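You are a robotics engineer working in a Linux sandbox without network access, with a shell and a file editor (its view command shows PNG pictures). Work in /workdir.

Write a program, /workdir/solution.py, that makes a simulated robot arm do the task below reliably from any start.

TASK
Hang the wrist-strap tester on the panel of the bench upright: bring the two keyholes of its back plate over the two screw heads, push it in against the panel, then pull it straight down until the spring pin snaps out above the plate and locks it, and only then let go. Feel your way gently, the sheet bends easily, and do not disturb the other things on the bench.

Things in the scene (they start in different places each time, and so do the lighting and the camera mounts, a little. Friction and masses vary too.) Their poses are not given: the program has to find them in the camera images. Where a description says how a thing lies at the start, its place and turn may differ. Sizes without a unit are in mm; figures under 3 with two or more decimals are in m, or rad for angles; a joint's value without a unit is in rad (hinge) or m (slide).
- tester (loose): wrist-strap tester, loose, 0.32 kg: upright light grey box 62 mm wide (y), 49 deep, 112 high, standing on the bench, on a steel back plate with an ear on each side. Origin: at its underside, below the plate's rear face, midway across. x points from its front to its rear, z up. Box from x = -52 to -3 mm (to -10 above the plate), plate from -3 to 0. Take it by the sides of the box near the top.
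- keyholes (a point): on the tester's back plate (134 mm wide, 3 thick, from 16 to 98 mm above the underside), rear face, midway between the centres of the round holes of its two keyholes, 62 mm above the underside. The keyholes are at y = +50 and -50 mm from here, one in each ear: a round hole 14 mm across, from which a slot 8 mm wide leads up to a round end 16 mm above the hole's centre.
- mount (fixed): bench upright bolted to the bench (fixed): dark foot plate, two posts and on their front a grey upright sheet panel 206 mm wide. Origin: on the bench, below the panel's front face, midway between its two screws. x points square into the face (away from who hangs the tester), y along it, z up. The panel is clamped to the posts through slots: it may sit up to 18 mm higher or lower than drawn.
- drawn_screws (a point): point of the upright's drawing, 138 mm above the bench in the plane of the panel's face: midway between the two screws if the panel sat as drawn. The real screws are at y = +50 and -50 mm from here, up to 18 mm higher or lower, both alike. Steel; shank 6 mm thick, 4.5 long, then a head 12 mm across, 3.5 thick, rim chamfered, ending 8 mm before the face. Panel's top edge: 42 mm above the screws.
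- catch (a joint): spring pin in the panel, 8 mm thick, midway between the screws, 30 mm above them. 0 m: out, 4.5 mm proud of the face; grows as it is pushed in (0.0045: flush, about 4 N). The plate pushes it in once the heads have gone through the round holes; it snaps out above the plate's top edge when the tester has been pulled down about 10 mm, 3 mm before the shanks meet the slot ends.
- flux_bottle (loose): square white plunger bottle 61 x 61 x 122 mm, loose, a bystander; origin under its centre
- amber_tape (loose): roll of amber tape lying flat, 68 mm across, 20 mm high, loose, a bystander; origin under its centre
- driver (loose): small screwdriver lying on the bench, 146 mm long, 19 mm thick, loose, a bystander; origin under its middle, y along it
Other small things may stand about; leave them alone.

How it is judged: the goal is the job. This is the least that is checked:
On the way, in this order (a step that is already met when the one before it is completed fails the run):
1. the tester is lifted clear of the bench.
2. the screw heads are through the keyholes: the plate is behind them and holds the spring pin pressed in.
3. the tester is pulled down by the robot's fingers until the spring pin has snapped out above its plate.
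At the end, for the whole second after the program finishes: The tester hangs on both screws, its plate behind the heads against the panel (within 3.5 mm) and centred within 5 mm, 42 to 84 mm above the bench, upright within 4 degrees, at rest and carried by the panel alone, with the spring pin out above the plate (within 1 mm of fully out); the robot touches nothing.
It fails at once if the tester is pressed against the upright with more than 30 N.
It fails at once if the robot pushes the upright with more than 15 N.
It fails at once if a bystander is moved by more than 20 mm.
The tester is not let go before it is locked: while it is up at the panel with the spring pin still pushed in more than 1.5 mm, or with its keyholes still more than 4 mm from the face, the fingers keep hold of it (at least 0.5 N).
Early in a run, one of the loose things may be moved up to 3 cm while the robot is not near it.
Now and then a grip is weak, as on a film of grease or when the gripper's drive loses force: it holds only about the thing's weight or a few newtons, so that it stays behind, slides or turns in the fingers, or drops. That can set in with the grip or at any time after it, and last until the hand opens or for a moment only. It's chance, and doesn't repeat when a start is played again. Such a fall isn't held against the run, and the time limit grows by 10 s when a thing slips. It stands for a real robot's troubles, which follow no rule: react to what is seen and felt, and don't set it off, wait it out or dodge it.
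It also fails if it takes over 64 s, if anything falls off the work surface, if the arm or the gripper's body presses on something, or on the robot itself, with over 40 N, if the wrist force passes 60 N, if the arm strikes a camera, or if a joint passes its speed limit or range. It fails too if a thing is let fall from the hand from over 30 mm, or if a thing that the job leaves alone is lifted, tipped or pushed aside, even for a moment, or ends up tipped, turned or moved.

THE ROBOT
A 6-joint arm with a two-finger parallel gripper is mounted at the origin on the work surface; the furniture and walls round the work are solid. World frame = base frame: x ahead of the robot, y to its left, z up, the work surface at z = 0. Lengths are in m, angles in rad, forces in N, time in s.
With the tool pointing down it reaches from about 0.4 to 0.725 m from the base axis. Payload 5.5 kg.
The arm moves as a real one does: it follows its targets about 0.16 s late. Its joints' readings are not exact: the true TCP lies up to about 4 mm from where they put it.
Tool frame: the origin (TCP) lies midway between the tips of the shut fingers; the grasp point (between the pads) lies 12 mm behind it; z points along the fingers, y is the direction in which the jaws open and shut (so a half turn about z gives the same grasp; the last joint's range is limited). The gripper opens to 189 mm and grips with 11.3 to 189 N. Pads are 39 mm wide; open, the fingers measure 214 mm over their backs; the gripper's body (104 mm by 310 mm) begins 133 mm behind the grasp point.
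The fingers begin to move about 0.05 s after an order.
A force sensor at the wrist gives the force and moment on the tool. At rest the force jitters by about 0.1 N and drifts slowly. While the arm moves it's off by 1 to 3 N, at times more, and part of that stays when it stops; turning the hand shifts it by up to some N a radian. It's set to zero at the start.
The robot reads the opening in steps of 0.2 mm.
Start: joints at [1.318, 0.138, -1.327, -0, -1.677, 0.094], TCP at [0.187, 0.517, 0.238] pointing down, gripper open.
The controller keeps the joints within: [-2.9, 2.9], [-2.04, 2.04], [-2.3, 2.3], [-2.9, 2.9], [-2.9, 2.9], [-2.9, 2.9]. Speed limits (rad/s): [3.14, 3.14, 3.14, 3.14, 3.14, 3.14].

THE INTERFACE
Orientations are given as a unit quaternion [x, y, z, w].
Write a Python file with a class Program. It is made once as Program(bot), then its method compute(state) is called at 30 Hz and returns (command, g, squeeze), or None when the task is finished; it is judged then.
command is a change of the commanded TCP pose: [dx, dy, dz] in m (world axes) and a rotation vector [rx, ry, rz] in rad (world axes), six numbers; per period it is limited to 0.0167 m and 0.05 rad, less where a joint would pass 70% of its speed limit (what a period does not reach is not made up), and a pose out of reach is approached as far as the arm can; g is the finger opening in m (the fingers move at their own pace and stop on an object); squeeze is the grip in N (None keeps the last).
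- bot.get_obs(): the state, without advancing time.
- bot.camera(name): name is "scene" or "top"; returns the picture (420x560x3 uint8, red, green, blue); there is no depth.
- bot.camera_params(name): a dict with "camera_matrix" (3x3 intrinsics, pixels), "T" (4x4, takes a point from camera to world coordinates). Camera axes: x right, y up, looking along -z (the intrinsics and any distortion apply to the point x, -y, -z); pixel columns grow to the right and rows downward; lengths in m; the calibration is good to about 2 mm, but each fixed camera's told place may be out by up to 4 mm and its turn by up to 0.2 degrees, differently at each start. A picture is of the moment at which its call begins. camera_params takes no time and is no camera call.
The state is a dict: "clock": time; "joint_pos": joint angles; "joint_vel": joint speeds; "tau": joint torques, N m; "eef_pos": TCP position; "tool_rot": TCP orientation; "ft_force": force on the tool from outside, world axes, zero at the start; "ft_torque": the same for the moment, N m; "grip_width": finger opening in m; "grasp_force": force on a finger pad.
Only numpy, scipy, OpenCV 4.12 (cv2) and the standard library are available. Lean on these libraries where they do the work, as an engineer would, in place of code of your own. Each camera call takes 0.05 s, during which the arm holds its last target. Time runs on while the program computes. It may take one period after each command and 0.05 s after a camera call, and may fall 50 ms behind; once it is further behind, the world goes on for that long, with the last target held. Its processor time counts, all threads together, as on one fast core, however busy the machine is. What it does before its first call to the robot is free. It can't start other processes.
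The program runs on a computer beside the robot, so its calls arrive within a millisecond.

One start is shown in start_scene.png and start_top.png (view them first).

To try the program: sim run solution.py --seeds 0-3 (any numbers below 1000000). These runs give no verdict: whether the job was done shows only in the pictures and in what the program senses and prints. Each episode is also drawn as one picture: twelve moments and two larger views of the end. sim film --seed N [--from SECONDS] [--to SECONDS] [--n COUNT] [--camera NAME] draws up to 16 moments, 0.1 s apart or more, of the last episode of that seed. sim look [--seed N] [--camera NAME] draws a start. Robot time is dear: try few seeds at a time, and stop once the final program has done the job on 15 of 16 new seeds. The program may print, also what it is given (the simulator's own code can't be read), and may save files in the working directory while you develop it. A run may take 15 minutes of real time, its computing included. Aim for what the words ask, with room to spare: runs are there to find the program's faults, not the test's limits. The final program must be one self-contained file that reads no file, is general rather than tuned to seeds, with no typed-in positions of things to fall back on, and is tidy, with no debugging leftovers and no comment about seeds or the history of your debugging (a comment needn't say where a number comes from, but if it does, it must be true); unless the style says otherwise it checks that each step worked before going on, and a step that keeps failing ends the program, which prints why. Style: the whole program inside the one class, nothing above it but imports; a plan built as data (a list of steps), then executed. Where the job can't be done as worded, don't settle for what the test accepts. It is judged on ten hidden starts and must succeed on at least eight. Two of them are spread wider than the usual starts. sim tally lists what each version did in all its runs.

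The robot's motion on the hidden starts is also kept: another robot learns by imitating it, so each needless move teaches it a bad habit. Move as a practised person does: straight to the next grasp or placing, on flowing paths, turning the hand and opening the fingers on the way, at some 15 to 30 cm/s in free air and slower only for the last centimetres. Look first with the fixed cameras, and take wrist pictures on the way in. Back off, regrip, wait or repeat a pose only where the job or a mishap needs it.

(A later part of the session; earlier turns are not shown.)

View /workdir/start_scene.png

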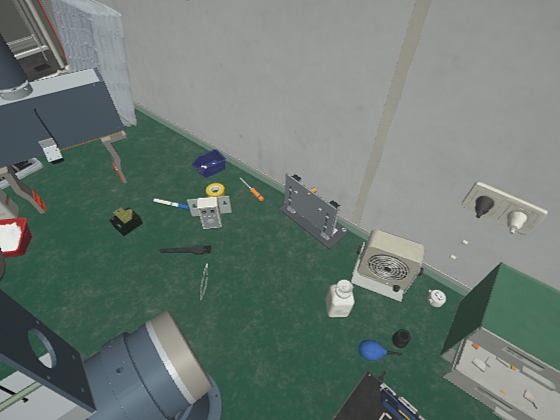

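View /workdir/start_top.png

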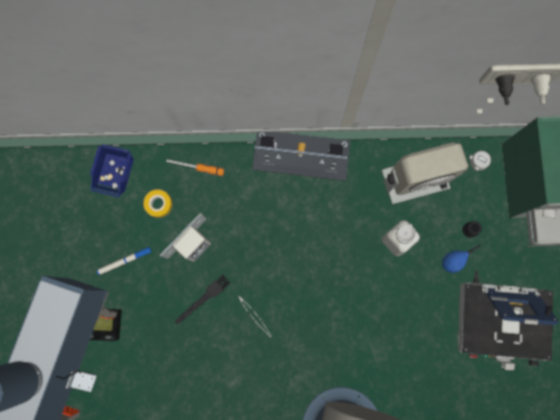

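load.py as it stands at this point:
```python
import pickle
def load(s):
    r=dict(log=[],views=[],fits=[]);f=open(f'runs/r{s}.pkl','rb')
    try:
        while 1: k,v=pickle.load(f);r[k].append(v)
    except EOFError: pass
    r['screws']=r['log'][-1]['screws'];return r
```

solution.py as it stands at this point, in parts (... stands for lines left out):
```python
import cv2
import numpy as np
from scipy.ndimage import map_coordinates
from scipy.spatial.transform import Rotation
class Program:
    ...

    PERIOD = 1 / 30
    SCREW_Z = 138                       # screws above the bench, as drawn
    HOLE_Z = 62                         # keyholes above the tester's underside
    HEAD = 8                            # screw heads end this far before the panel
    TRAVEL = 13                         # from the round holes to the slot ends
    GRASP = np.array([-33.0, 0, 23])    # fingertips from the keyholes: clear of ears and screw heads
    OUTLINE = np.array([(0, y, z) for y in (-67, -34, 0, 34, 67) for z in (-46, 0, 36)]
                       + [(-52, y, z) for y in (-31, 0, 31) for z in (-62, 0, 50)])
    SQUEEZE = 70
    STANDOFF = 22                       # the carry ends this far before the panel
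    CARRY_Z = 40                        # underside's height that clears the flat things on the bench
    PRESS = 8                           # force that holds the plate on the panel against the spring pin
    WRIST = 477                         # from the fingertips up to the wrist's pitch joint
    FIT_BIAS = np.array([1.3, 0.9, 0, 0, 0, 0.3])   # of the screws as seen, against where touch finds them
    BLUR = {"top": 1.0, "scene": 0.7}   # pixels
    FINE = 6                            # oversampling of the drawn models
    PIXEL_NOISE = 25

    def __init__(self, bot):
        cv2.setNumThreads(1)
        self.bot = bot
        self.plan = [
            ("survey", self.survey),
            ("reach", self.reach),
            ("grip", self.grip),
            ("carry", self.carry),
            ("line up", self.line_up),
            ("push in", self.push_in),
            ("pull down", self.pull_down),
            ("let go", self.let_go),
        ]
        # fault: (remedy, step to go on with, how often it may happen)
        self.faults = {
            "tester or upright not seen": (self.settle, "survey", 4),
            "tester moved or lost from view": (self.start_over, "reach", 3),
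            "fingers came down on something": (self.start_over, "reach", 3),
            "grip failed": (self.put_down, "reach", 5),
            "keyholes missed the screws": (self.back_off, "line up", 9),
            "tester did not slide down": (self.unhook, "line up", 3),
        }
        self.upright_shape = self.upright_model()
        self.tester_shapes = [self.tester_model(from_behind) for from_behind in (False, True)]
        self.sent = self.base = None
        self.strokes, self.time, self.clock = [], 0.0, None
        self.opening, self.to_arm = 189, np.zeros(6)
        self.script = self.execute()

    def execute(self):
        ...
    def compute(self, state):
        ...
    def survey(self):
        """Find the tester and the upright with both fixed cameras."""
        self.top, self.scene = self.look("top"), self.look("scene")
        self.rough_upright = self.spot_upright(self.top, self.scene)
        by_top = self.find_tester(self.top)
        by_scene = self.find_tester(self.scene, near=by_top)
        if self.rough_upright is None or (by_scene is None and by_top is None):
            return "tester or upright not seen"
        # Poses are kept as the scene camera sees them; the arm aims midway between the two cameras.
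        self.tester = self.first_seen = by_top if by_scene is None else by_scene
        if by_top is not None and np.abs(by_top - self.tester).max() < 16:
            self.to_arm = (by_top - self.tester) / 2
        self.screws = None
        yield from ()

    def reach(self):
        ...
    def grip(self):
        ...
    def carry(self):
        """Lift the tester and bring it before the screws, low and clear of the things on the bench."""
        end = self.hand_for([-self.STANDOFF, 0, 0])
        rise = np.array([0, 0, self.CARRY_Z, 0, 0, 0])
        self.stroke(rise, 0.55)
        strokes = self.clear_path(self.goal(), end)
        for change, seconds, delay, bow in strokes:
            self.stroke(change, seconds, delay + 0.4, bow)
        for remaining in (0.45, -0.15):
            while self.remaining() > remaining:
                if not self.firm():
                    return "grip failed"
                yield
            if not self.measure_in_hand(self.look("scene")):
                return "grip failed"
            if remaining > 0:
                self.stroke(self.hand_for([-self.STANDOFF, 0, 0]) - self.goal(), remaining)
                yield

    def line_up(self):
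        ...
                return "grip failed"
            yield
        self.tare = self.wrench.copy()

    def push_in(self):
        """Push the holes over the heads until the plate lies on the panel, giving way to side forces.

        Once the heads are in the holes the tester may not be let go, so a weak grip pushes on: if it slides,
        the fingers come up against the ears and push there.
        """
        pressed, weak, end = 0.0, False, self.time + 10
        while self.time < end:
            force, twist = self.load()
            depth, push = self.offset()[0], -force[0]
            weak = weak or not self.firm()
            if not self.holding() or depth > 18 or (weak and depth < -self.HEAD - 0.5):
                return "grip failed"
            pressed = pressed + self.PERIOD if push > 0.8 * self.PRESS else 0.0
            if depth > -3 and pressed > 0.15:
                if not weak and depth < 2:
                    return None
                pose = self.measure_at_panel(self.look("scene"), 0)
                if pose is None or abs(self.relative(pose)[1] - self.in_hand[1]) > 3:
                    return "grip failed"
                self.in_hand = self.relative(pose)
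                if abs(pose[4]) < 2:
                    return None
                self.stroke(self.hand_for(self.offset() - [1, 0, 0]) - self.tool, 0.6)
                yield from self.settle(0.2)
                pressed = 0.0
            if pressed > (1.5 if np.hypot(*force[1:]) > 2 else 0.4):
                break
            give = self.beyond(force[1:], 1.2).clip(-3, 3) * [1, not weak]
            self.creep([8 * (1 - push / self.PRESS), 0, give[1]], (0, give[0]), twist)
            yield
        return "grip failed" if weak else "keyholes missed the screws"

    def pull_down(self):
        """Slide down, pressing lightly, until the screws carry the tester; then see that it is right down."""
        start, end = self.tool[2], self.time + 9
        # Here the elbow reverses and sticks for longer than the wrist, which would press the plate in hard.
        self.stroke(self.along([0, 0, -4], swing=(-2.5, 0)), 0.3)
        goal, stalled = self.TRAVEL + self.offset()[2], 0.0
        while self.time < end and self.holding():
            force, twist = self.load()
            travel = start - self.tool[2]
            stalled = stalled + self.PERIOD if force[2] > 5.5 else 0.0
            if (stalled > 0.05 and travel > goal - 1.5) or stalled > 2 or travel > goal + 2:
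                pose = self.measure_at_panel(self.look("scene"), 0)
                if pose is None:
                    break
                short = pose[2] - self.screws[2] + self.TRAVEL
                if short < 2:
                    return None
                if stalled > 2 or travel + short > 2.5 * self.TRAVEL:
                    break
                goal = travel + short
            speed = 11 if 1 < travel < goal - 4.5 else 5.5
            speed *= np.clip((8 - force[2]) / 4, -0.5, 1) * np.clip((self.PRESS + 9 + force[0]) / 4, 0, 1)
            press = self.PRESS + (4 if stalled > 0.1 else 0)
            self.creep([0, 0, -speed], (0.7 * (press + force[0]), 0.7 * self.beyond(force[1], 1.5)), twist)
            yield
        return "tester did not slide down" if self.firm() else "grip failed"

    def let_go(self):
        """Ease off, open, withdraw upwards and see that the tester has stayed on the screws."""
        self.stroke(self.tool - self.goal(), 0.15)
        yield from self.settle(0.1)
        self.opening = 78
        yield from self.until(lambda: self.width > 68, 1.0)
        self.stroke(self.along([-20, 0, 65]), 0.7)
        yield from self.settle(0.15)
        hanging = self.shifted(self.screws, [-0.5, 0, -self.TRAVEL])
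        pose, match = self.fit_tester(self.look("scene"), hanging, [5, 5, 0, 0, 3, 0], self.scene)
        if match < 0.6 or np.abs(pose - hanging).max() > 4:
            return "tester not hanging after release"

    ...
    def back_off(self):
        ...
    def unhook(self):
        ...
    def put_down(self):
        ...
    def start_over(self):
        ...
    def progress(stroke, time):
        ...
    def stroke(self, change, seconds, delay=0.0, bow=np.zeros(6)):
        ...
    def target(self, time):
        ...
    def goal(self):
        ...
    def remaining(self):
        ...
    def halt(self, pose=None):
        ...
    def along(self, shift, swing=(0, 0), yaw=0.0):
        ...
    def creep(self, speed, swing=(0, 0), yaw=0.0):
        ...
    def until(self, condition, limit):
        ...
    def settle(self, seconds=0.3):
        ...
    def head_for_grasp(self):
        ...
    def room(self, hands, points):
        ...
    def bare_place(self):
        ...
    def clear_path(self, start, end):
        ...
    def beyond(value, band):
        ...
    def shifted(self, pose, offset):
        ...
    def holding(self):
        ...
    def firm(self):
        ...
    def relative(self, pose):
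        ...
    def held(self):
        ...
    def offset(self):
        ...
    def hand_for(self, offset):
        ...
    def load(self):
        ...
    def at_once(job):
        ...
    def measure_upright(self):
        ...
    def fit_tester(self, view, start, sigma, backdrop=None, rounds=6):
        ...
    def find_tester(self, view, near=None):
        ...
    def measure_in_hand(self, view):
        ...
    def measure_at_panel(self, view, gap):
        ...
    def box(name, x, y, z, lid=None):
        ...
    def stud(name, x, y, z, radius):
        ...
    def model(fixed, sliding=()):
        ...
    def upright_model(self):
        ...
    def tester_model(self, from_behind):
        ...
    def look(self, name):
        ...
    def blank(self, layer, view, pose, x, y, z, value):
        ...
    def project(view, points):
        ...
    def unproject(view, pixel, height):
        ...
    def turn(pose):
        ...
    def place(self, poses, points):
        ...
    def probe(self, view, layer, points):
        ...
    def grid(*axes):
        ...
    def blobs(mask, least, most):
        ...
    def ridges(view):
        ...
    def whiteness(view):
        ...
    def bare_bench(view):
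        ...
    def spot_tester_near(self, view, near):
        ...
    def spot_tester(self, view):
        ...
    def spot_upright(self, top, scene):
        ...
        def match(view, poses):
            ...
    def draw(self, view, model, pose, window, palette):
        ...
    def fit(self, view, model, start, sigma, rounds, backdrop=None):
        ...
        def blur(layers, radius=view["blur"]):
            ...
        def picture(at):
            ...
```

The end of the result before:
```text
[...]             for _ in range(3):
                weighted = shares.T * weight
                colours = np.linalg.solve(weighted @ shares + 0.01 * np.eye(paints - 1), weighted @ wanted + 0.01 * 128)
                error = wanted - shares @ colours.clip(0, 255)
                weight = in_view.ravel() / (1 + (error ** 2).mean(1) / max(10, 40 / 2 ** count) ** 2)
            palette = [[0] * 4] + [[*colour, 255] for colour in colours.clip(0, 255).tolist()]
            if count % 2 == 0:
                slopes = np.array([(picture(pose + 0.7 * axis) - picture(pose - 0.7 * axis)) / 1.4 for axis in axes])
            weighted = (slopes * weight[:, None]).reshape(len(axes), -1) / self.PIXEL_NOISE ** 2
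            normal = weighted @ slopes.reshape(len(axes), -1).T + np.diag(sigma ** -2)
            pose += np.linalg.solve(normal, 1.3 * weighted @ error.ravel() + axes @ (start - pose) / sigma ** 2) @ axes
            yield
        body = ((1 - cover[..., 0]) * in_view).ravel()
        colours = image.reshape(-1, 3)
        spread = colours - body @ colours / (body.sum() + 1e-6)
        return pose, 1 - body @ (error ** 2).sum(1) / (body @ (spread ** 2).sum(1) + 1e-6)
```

```bash
cd /workdir; python3 - <<'E'
from load import load
import numpy as np,itertools
from scipy.spatial.transform import Rotation as R
for s in (2,5,6,7,8,9,10,11,12,15,108,115,116,123,129,141):
    r=load(s);M=R.from_euler('z',r['screws'][5],degrees=True).as_matrix()
    for k,g in itertools.groupby(r['log'],lambda l:l['step']):
        g=list(g)
        if k!='push in':continue
        F=np.array([-(l['ft_force']-g[0]['ft_force'])@M[:,0] for l in g]);x=np.array([l['tool'][:3]@M[:,0] for l in g])
        n=np.argmax(F>6.4);soft=(np.diff(x[:n+1])*(F[1:n+1]>1.2)).sum()
        print(s,'soft %.1f'%soft,'push at -7,-3.5,-2,-1:',np.interp([-7,-3.5,-2,-1],x[:n]-x[n],F[:n]).round(1))
E
```

```text
2 soft 4.4 push at -7,-3.5,-2,-1: [0.2 1.9 2.4 3.3]
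5 soft 4.3 push at -7,-3.5,-2,-1: [-0.3  1.7  2.3  3. ]
6 soft 4.2 push at -7,-3.5,-2,-1: [-0.1  1.6  2.3  3.1]
7 soft 4.4 push at -7,-3.5,-2,-1: [0.1 1.7 2.9 3.4]
8 soft 4.0 push at -7,-3.5,-2,-1: [-0.1  1.6  2.3  2.9]
9 soft 4.1 push at -7,-3.5,-2,-1: [0.5 2.  2.7 3.5]
10 soft 4.1 push at -7,-3.5,-2,-1: [0.1 1.6 2.5 2.9]
11 soft 4.2 push at -7,-3.5,-2,-1: [0.4 2.1 3.  3.5]
12 soft 0.6 push at -7,-3.5,-2,-1: [ 0.   0.  -0.1  0.1]
12 soft 3.9 push at -7,-3.5,-2,-1: [-0.   1.7  2.4  2.8]
15 soft 0.5 push at -7,-3.5,-2,-1: [ 0.   0.  -0.  -0.1]
15 soft 1.0 push at -7,-3.5,-2,-1: [ 0.   0.1 -0.1  0.2]
15 soft 4.9 push at -7,-3.5,-2,-1: [0.7 1.7 2.1 2.7]
108 soft 4.2 push at -7,-3.5,-2,-1: [0.1 1.6 2.6 3.2]
115 soft 4.4 push at -7,-3.5,-2,-1: [-0.1  1.8  2.7  3.3]
116 soft 4.1 push at -7,-3.5,-2,-1: [-0.4  1.6  2.9  3.2]
123 soft 4.5 push at -7,-3.5,-2,-1: [0.2 2.2 2.9 3.5]
129 soft 4.0 push at -7,-3.5,-2,-1: [-0.3  1.7  2.8  3.4]
141 soft 4.2 push at -7,-3.5,-2,-1: [-0.2  1.3  2.7  3. ]
```

```bash
cd /workdir; python3 - <<'E'
s=open('solution.py').read()
def sub(a,b):
    global s
    assert s.count(a)==1,a; s=s.replace(a,b)
sub('''        Once the heads are in the holes the tester''','''        The spring pin, which yields for some millimetres before the panel stops the plate, shows that they
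        are through. Once the heads are in the holes the tester''')
sub('''the tester may not be let go, so a weak grip pushes on: if it slides,
        the fingers come up against the ears and push there.''','''the tester may not be let go, so a weak grip pushes on:
        if it slides, the fingers come up against the ears and push there.''')
sub('''        pressed, weak, end = 0.0, False, self.time + 10
''','''        pressed, free, weak, end = 0.0, self.offset()[0], False, self.time + 10
''')
sub('''            if depth > -3 and pressed > 0.15:
''','''            free = max(free, depth) if push < 1.2 else free
            if depth > -3 and depth - free > 2.2 and pressed > 0.15:
''')
sub('''                self.stroke(self.hand_for(self.offset() - [1, 0, 0]) - self.tool, 0.6)
                yield from self.settle(0.2)
                pressed = 0.0
''','''                self.stroke(self.hand_for(self.offset() - [1, 0, 0]) - self.tool, 0.6)
                yield from self.settle(0.2)
                pressed, free = 0.0, -self.HEAD
''')
sub('''                if short < 2:
                    return None
                if stalled > 2 or travel''','''                if -3 < short < 2:
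                    return None
                if short < 0 or stalled > 2 or travel''')
sub('''        self.opening = 78
        yield from self.until(lambda: self.width > 68, 1.0)
        self.stroke(self.along([-20, 0, 65]), 0.7)
''','''        self.opening = 69
        yield from self.until(lambda: self.width > 65, 1.0)
        self.stroke(self.along([-20, 0, 65]), 0.7)
        yield from self.until(lambda: self.offset()[2] > -self.TRAVEL + 6, 0.7)
        self.opening = 85
''')
sub('''        rise = np.array([0, 0, self.CARRY_Z, 0, 0, 0])
        self.stroke(rise, 0.55)
        strokes = self.clear_path(self.goal(), end)
        for change, seconds, delay, bow in strokes:
''','''        self.stroke([0, 0, self.CARRY_Z, 0, 0, 0], 0.55)
        for change, seconds, delay, bow in self.clear_path(self.goal(), end):
''')
sub('''        self.opening, self.to_arm = 189, np.zeros(6)
''','''        self.opening, self.to_arm, self.screws = 189, np.zeros(6), None
''')
sub('''        self.screws = None
        yield from ()
''','''        yield from ()
''')
sub('''    OUTLINE = np.array([(0, y, z) for y in (-67, -34, 0, 34, 67) for z in (-46, 0, 36)]
''','''    OUTLINE = np.array([(0, y, z) for y in (-67, -34, 0, 34, 67) for z in (-46, 0, 36)]   # plate and front
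''')
sub("    PIXEL_NOISE = 25\n","    PIXEL_NOISE = 25                    # grey levels; weighs a picture against the expected pose\n")
open('solution.py','w').write(s)
E
sed -n 283,520p solution.py; sim run solution.py --seeds 200-207
```

```text
        started = self.time
        while self.offset()[0] > -self.HEAD - 4 and self.holding():
            hooked = max(0, self.time - started - 2.5)
            if hooked > 8:
                return "tester stuck on the screws"
            force, _ = self.load()
            error = [0, 0, min(hooked, 3) * np.sin(1.5 * hooked)] - self.offset()
            out = 10 if abs(error[2]) < 1 or hooked or self.offset()[0] < -self.HEAD else 0
            give = self.beyond(force, 2.5)
            self.creep([2 * give[0] - out, 0, np.clip(2.5 * error[2], -7, 7) + give[2]], (0, 0.5 * give[1] + error[1]))
            yield

    def put_down(self):
        """Stand the tester on the nearest bare piece of bench, for a fresh grip."""
        self.halt(self.tool if self.tool[2] < self.lift_from + 15 else None)
        if self.holding() and self.step in ("push in", "pull down"):
            fault = yield from self.unhook()
            if fault:
                return fault
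        if self.holding() and self.tool[2] > self.lift_from + 25:
            change = self.bare_place() - self.goal()
            self.stroke(change, 0.05 + max(np.sqrt(np.linalg.norm(change[:3])) / 10, abs(change[5]) / 50))
            yield from self.until(lambda: self.remaining() < 0 or not self.holding(), 5)
            self.halt()
        tare = self.wrench[0, 2]
        while self.holding() and self.wrench[0, 2] - tare < 4.5 and self.tool[2] > self.lift_from + 1:
            self.creep([0, 0, -32])
            yield
        self.halt(self.tool)
        self.tester = self.held() * [1, 1, 0, 0, 0, 1] + [0, 0, self.HOLE_Z, 0, 0, 0]
        return (yield from self.start_over())

    def start_over(self):
        """Open and find the tester again; rise first unless it stands squarely between the fingers."""
        self.opening = 112
        yield from self.until(lambda: self.width > 100, 1.0)
        pose = self.find_tester(self.look("scene"), self.tester)
        if pose is None or (np.abs(self.relative(self.shifted(pose, self.GRASP) + self.to_arm))[[0, 1, 5]] > [7, 12, 8]).any():
            self.stroke([0, 0, max(0, 215 - self.goal()[2]), 0, 0, 0], 0.8)
            yield from self.settle(0.1)
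            pose = self.find_tester(self.look("scene"), self.tester)
        if pose is None:
            return "tester no longer seen standing on the bench"
        x, y, _ = (pose - self.screws)[:3] @ self.turn(self.screws)
        if x > -self.HEAD and abs(y) < 150:
            return "tester lies against the upright, out of reach"
        self.tester = pose

    # ------------------------------------------------------------------ motion

    @staticmethod
    def progress(stroke, time):
        """How far a stroke has moved the hand at a time: it starts and ends softly, and may bow out."""
        change, seconds, start, bow = stroke
        share = (1 - np.cos(np.pi * np.clip((time - start) / seconds, 0, 1))) / 2
        return np.multiply.outer(share, change) + np.multiply.outer(4 * share * (1 - share), bow)

    def stroke(self, change, seconds, delay=0.0, bow=np.zeros(6)):
        """Add a stroke. Strokes that overlap in time blend into one flowing path."""
        self.strokes.append((np.asarray(change, float), seconds, self.time + delay, bow))

    def target(self, time):
        return self.base + sum(self.progress(stroke, time) for stroke in self.strokes)

    def goal(self):
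        return self.target(np.inf)

    def remaining(self):
        """Time until the last stroke ends; negative afterwards."""
        return max(start + seconds for _, seconds, start, _ in self.strokes) - self.time

    def halt(self, pose=None):
        self.base, self.strokes = np.array(self.sent if pose is None else pose), []
        self.stroke(np.zeros(6), self.PERIOD)

    def along(self, shift, swing=(0, 0), yaw=0.0):
        """A change of pose in the upright's axes. swing moves the fingertips in x and y by the wrist alone,
        whose joints stick far less than the arm's."""
        tilt = np.degrees([swing[1], -swing[0]]) / self.WRIST
        return np.r_[self.turn(self.screws) @ np.add(shift, [*swing, 0]), tilt, yaw]

    def creep(self, speed, swing=(0, 0), yaw=0.0):
        self.base = self.base + self.along(speed, swing, yaw) * self.PERIOD

    def until(self, condition, limit):
        end = self.time + limit
        while self.time < end and not condition():
            yield

    def settle(self, seconds=0.3):
        """Wait until the strokes have ended and then a little more, for the arm to follow."""
        yield from self.until(lambda: False, max(0, self.remaining() if self.strokes else 0) + seconds)

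    def head_for_grasp(self):
        """Go round the base to above the tester, turning the hand on the way, and blend into the descent."""
        start, grasp = self.goal(), self.shifted(self.tester, self.GRASP) + self.to_arm
        grasp[5] = (grasp[5] + 140) % 360 - 140
        change = grasp - start
        seconds = max(np.hypot(*change[:2]) / 220, abs(change[5]) / 50, 0.4 + min(0.6, np.hypot(*change[:2]) / 150))
        middle = (start[:2] + grasp[:2]) / 2
        bow = middle * ((np.hypot(*start[:2]) + np.hypot(*grasp[:2])) / 2 / np.hypot(*middle) - 1)
        self.stroke(change * [1, 1, 0, 1, 1, 1], seconds, bow=np.r_[bow, 0, 0, 0, 0])
        slow = min(-change[2], 42)
        fast = -change[2] - slow
        drop = 0.3 + fast / 220
        delay = max(0, seconds - 0.5 * drop) if fast > 60 else 0.8 * seconds
        self.stroke([0, 0, -fast, 0, 0, 0], drop, delay)
        self.stroke([0, 0, -slow, 0, 0, 0], 0.2 + abs(slow) / 44, delay + drop - 0.3)

    def room(self, hands, points):
        """For each pose of the hand, how far points of the held tester are from the things on the bench.

        A place away from the upright is taken to be free if either camera saw bare bench through it.
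        """
        points = self.place(hands, points + self.in_hand[:3])
        room = np.maximum(*(self.probe(view, view["room"], points) for view in (self.top, self.scene)))
        x, y, _ = np.moveaxis((points - self.screws[:3]) @ self.turn(self.screws), -1, 0)
        return np.minimum(room, np.hypot(np.minimum(x, 0), self.beyond(y, 118))).min(1)

    def bare_place(self):
        """The hand's pose above the first clear spot on the way back to where the tester was taken."""
        here, home = self.goal(), self.shifted(self.tester, self.GRASP) + self.to_arm
        here[2:5] = home[2:5] = self.lift_from, 0, 0
        hands = np.linspace(here, home, 30)
        clear = self.room(hands, self.OUTLINE) > 35
        clear[-1] = True
        return hands[clear.argmax()] + [0, 0, min(self.CARRY_Z, self.tool[2] - self.lift_from), 0, 0, 0]

    def clear_path(self, start, end):
        """Strokes from start to a pose before the panel: the most direct way that keeps the tester clear."""
        change = end - start
        change[5] = (change[5] + 180) % 360 - 180
        inward = self.along([change[:3] @ self.turn(self.screws)[:, 0], 0, 0])
        up = change * [0, 0, 1, 0, 0, 0]
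        seconds = max(0.35 + np.hypot(*change[:2]) / 210, abs(change[5]) / 45, 0.9)
        none, options = np.zeros(6), []
        for late in (0, 0.15, 0.3, 0.45):
            for detour in (0, 15, 30, 50):
                strokes = [(change - inward - up, seconds, 0, self.along([-detour, 0, 0])),
                           (inward, seconds * (1 - late), seconds * late, none), (up, seconds * 0.6, seconds * 0.35, none)]
                hands = start + sum(self.progress(stroke, np.linspace(0, seconds, 25)) for stroke in strokes)
                room = self.room(hands, self.OUTLINE)
                options.append((np.mean(np.clip(22 - room, 0, None) ** 2) + 5 * late + 0.15 * detour, strokes))
        return min(options, key=lambda option: option[0])[1]

    # ---------------------------------------------------- the tester in the hand

    @staticmethod
    def beyond(value, band):
        return value - np.clip(value, -band, band)

    def shifted(self, pose, offset):
        return pose + np.r_[self.turn(pose) @ offset, 0, 0, 0]

    def holding(self):
        return 57 < self.width < 67

    def firm(self):
        return self.holding() and self.squeeze > 0.93 * self.SQUEEZE

    def relative(self, pose):
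        """A pose of the tester as seen from the hand."""
        return np.r_[(pose - self.tool)[:3] @ self.turn(self.tool), (pose - self.tool)[3:]]

    def held(self):
        return self.shifted(self.tool, self.in_hand[:3]) + np.r_[0, 0, 0, self.in_hand[3:]]

    def offset(self):
        """Where the keyholes are from the screws, in the upright's axes."""
        return (self.held() - self.screws)[:3] @ self.turn(self.screws)

    def hand_for(self, offset):
        """The hand's pose that holds the tester square to the panel with its keyholes at an offset."""
        return self.shifted(self.shifted(self.screws, offset) - np.r_[0, 0, 0, self.in_hand[3:]], -self.in_hand[:3])

    def load(self):
        """Contact force in the upright's axes, and the turning rate that brings the plate flat on the panel."""
        force, moment = (self.wrench - self.tare) @ self.turn(self.screws)
        twist = self.beyond(moment[2] + force[1] * self.GRASP[0] / 1000, 0.1)
        return force, np.clip(5 * twist, -0.8, 0.8) * (self.offset()[0] > -3)

    # --------------------------------------------------------------- measuring

    @staticmethod
    def at_once(job):
        """Run a piece of vision work to its end, instead of spreading it over periods."""
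        try:
            while True:
                next(job)
        except StopIteration as end:
            return end.value

    def measure_upright(self):
        """Fit the upright and map the free room in the survey pictures, while the arm is under way."""
        sigma = [20, 20, 0, 0, 0, 20, 20]
        pose, match = yield from self.fit(self.scene, self.upright_shape, self.rough_upright, sigma, rounds=10)
        sigma[6] = 0
        by_top, _ = yield from self.fit(self.top, self.upright_shape, np.r_[self.rough_upright[:6], pose[6]], sigma, rounds=6)
        if match > 0.25 and abs(pose[6]) < 30:
            seen = np.r_[pose[:2], self.SCREW_Z + pose[6], 0, 0, (2 * pose[5] + by_top[5]) / 3]
            self.screws = self.shifted(seen, -self.FIT_BIAS[:3]) - np.r_[0, 0, 0, self.FIT_BIAS[3:]]
        for view in (self.top, self.scene):
            bench = self.bare_bench(view)
            self.blank(bench, view, self.first_seen, (-58, 6), (-73, 73), (-62, 54), 1)
            self.blank(bench, view, pose, (-20, 98), (-124, 124), (0, 10), 1)
            self.blank(bench, view, pose, (-10, 40), (-110, 110), (0, 185 + pose[6]), 1)
            bench = cv2.morphologyEx(bench, cv2.MORPH_CLOSE, np.ones((3, 3), np.uint8))
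            scale = np.linalg.norm(view["pos"] - pose[:3]) / view["focal"]
            view["room"] = cv2.distanceTransform(bench, cv2.DIST_L2, 3) * np.float32(scale)
            yield

    def fit_tester(self, view, start, sigma, backdrop=None, rounds=6):
        from_behind = (view["pos"] - start[:3]) @ self.turn(start)[:, 0] > -3
        job = self.fit(view, self.tester_shapes[int(from_behind)], np.r_[start, 0], [*sigma, 0], rounds, backdrop)
        pose, match = self.at_once(job)
        return pose[:6], match

    def find_tester(self, view, near=None):
        """Pose of the tester standing on the bench, or None: looked for at near, round about it, then anywhere."""
        guesses = [] if near is None else [lambda: near, lambda: self.spot_tester_near(view, near)]
        for guess in [*guesses, lambda: self.spot_tester(view)]:
            rough = guess()
            for _ in range(0 if rough is None else 3):
                pose, match = self.fit_tester(view, rough, [20, 20, 0, 0, 0, 20], rounds=4)
                if match > 0.86 and np.abs(pose - rough).max() < 1:
                    return pose
                if match < 0.6:
                    break
                rough = pose
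        return None

    def measure_in_hand(self, view):
        """Update where the tester sits in the hand. False if it has slid or turned there."""
        expected = self.held()
        pose, match = self.fit_tester(view, expected, [8, 8, 0, 0.2, 3, 0.5], self.scene, rounds=8)
        if match < 0.7 or np.linalg.norm((pose - expected)[:3]) > 12 or abs(pose[4] - expected[4]) > 2:
            return False
        pose[3:5] = expected[3:5]
seed 200: ran (14.67 s, 0.13 s of it while the program computed)
  peaks (forces smoothed over 0.04 s; joint_speed as a share of its limit): {'wrist_N': 14.88, 'joint_speed': 0.2}
  printed:
    The tester hangs locked after 13.3 s.
seed 201: ran (13.89 s, 0.12 s of it while the program computed)
  peaks (forces smoothed over 0.04 s; joint_speed as a share of its limit): {'wrist_N': 14.99, 'joint_speed': 0.2}
  printed:
    The tester hangs locked after 12.5 s.
seed 202: ran (12.36 s, 0.09 s of it while the program computed)
  peaks (forces smoothed over 0.04 s; joint_speed as a share of its limit): {'wrist_N': 14.87, 'joint_speed': 0.21}
  printed:
    The tester hangs locked after 11.0 s.
seed 203: ran (16.78 s, 0.12 s of it while the program computed)
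  peaks (forces smoothed over 0.04 s; joint_speed as a share of its limit): {'wrist_N': 49.08, 'joint_speed': 0.21}
  printed:
    4.8 s, step 'carry': grip failed; going back to 'reach'.
    The tester hangs locked after 15.4 s.
seed 204: ran (14.01 s, 0.11 s of it while the program computed)
  peaks (forces smoothed over 0.04 s; joint_speed as a share of its limit): {'wrist_N': 14.88, 'joint_speed': 0.27}
  printed:
    The tester hangs locked after 12.6 s.
seed 205: ran (28.32 s, 0.12 s of it while the program computed)
  peaks (forces smoothed over 0.04 s; joint_speed as a share of its limit): {'wrist_N': 27.58, 'joint_speed': 0.26}
  printed:
    5.4 s, step 'carry': grip failed; going back to 'reach'.
    9.6 s, step 'carry': grip failed; going back to 'reach'.
    13.6 s, step 'carry': grip failed; going back to 'reach'.
    18.1 s, step 'carry': grip failed; going back to 'reach'.
    22.4 s, step 'carry': grip failed; going back to 'reach'.
    Giving up at 26.9 s in step 'carry': grip failed.
seed 206: ran (13.46 s, 0.12 s of it while the program computed)
  peaks (forces smoothed over 0.04 s; joint_speed as a share of its limit): {'wrist_N': 14.97, 'joint_speed': 0.2}
  printed:
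    The tester hangs locked after 12.1 s.
seed 207: ran (14.52 s, 0.12 s of it while the program computed)
  peaks (forces smoothed over 0.04 s; joint_speed as a share of its limit): {'wrist_N': 14.53, 'joint_speed': 0.23}
  printed:
    The tester hangs locked after 13.1 s.
seed 200 drawn, picture: /workdir/pics/film_54_200.png
seed 201 drawn, picture: /workdir/pics/film_54_201.png
seed 202 drawn, picture: /workdir/pics/film_54_202.png
seed 203 drawn, picture: /workdir/pics/film_54_203.png
seed 204 drawn, picture: /workdir/pics/film_54_204.png
seed 205 drawn, picture: /workdir/pics/film_54_205.png
seed 206 drawn, picture: /workdir/pics/film_54_206.png
seed 207 drawn, picture: /workdir/pics/film_54_207.png
8 run
```

View /workdir/pics/film_54_205.png

```bash
cd /workdir; sim film --seed 203 --from 4.2 --to 7.5 --n 12 --camera scene
```

View /workdir/pics/part_3_203.png

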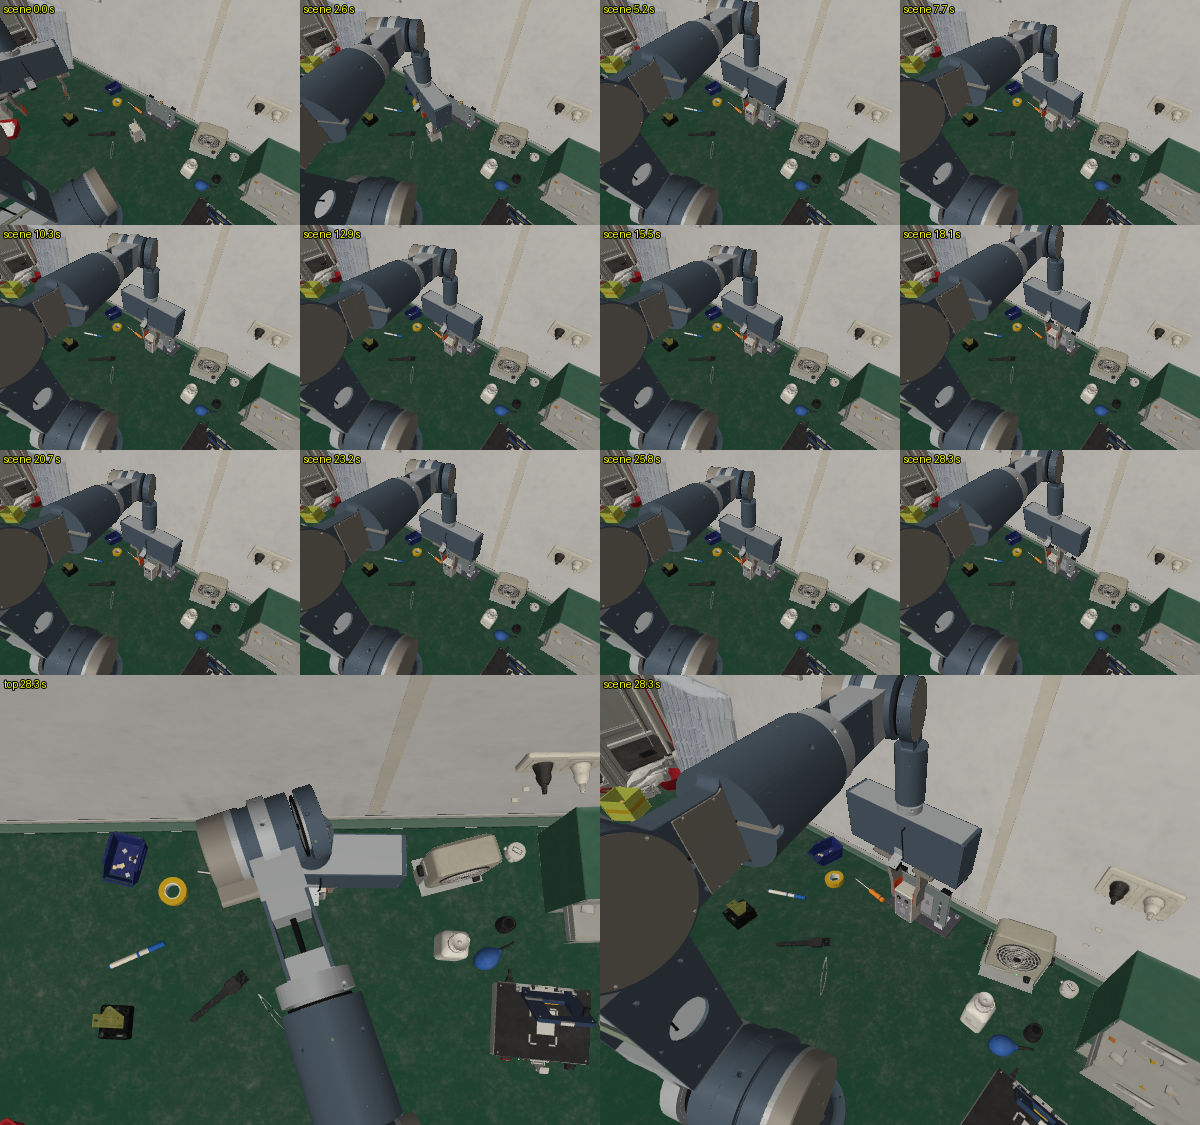

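```text
picture: /workdir/pics/part_3_203.png
```

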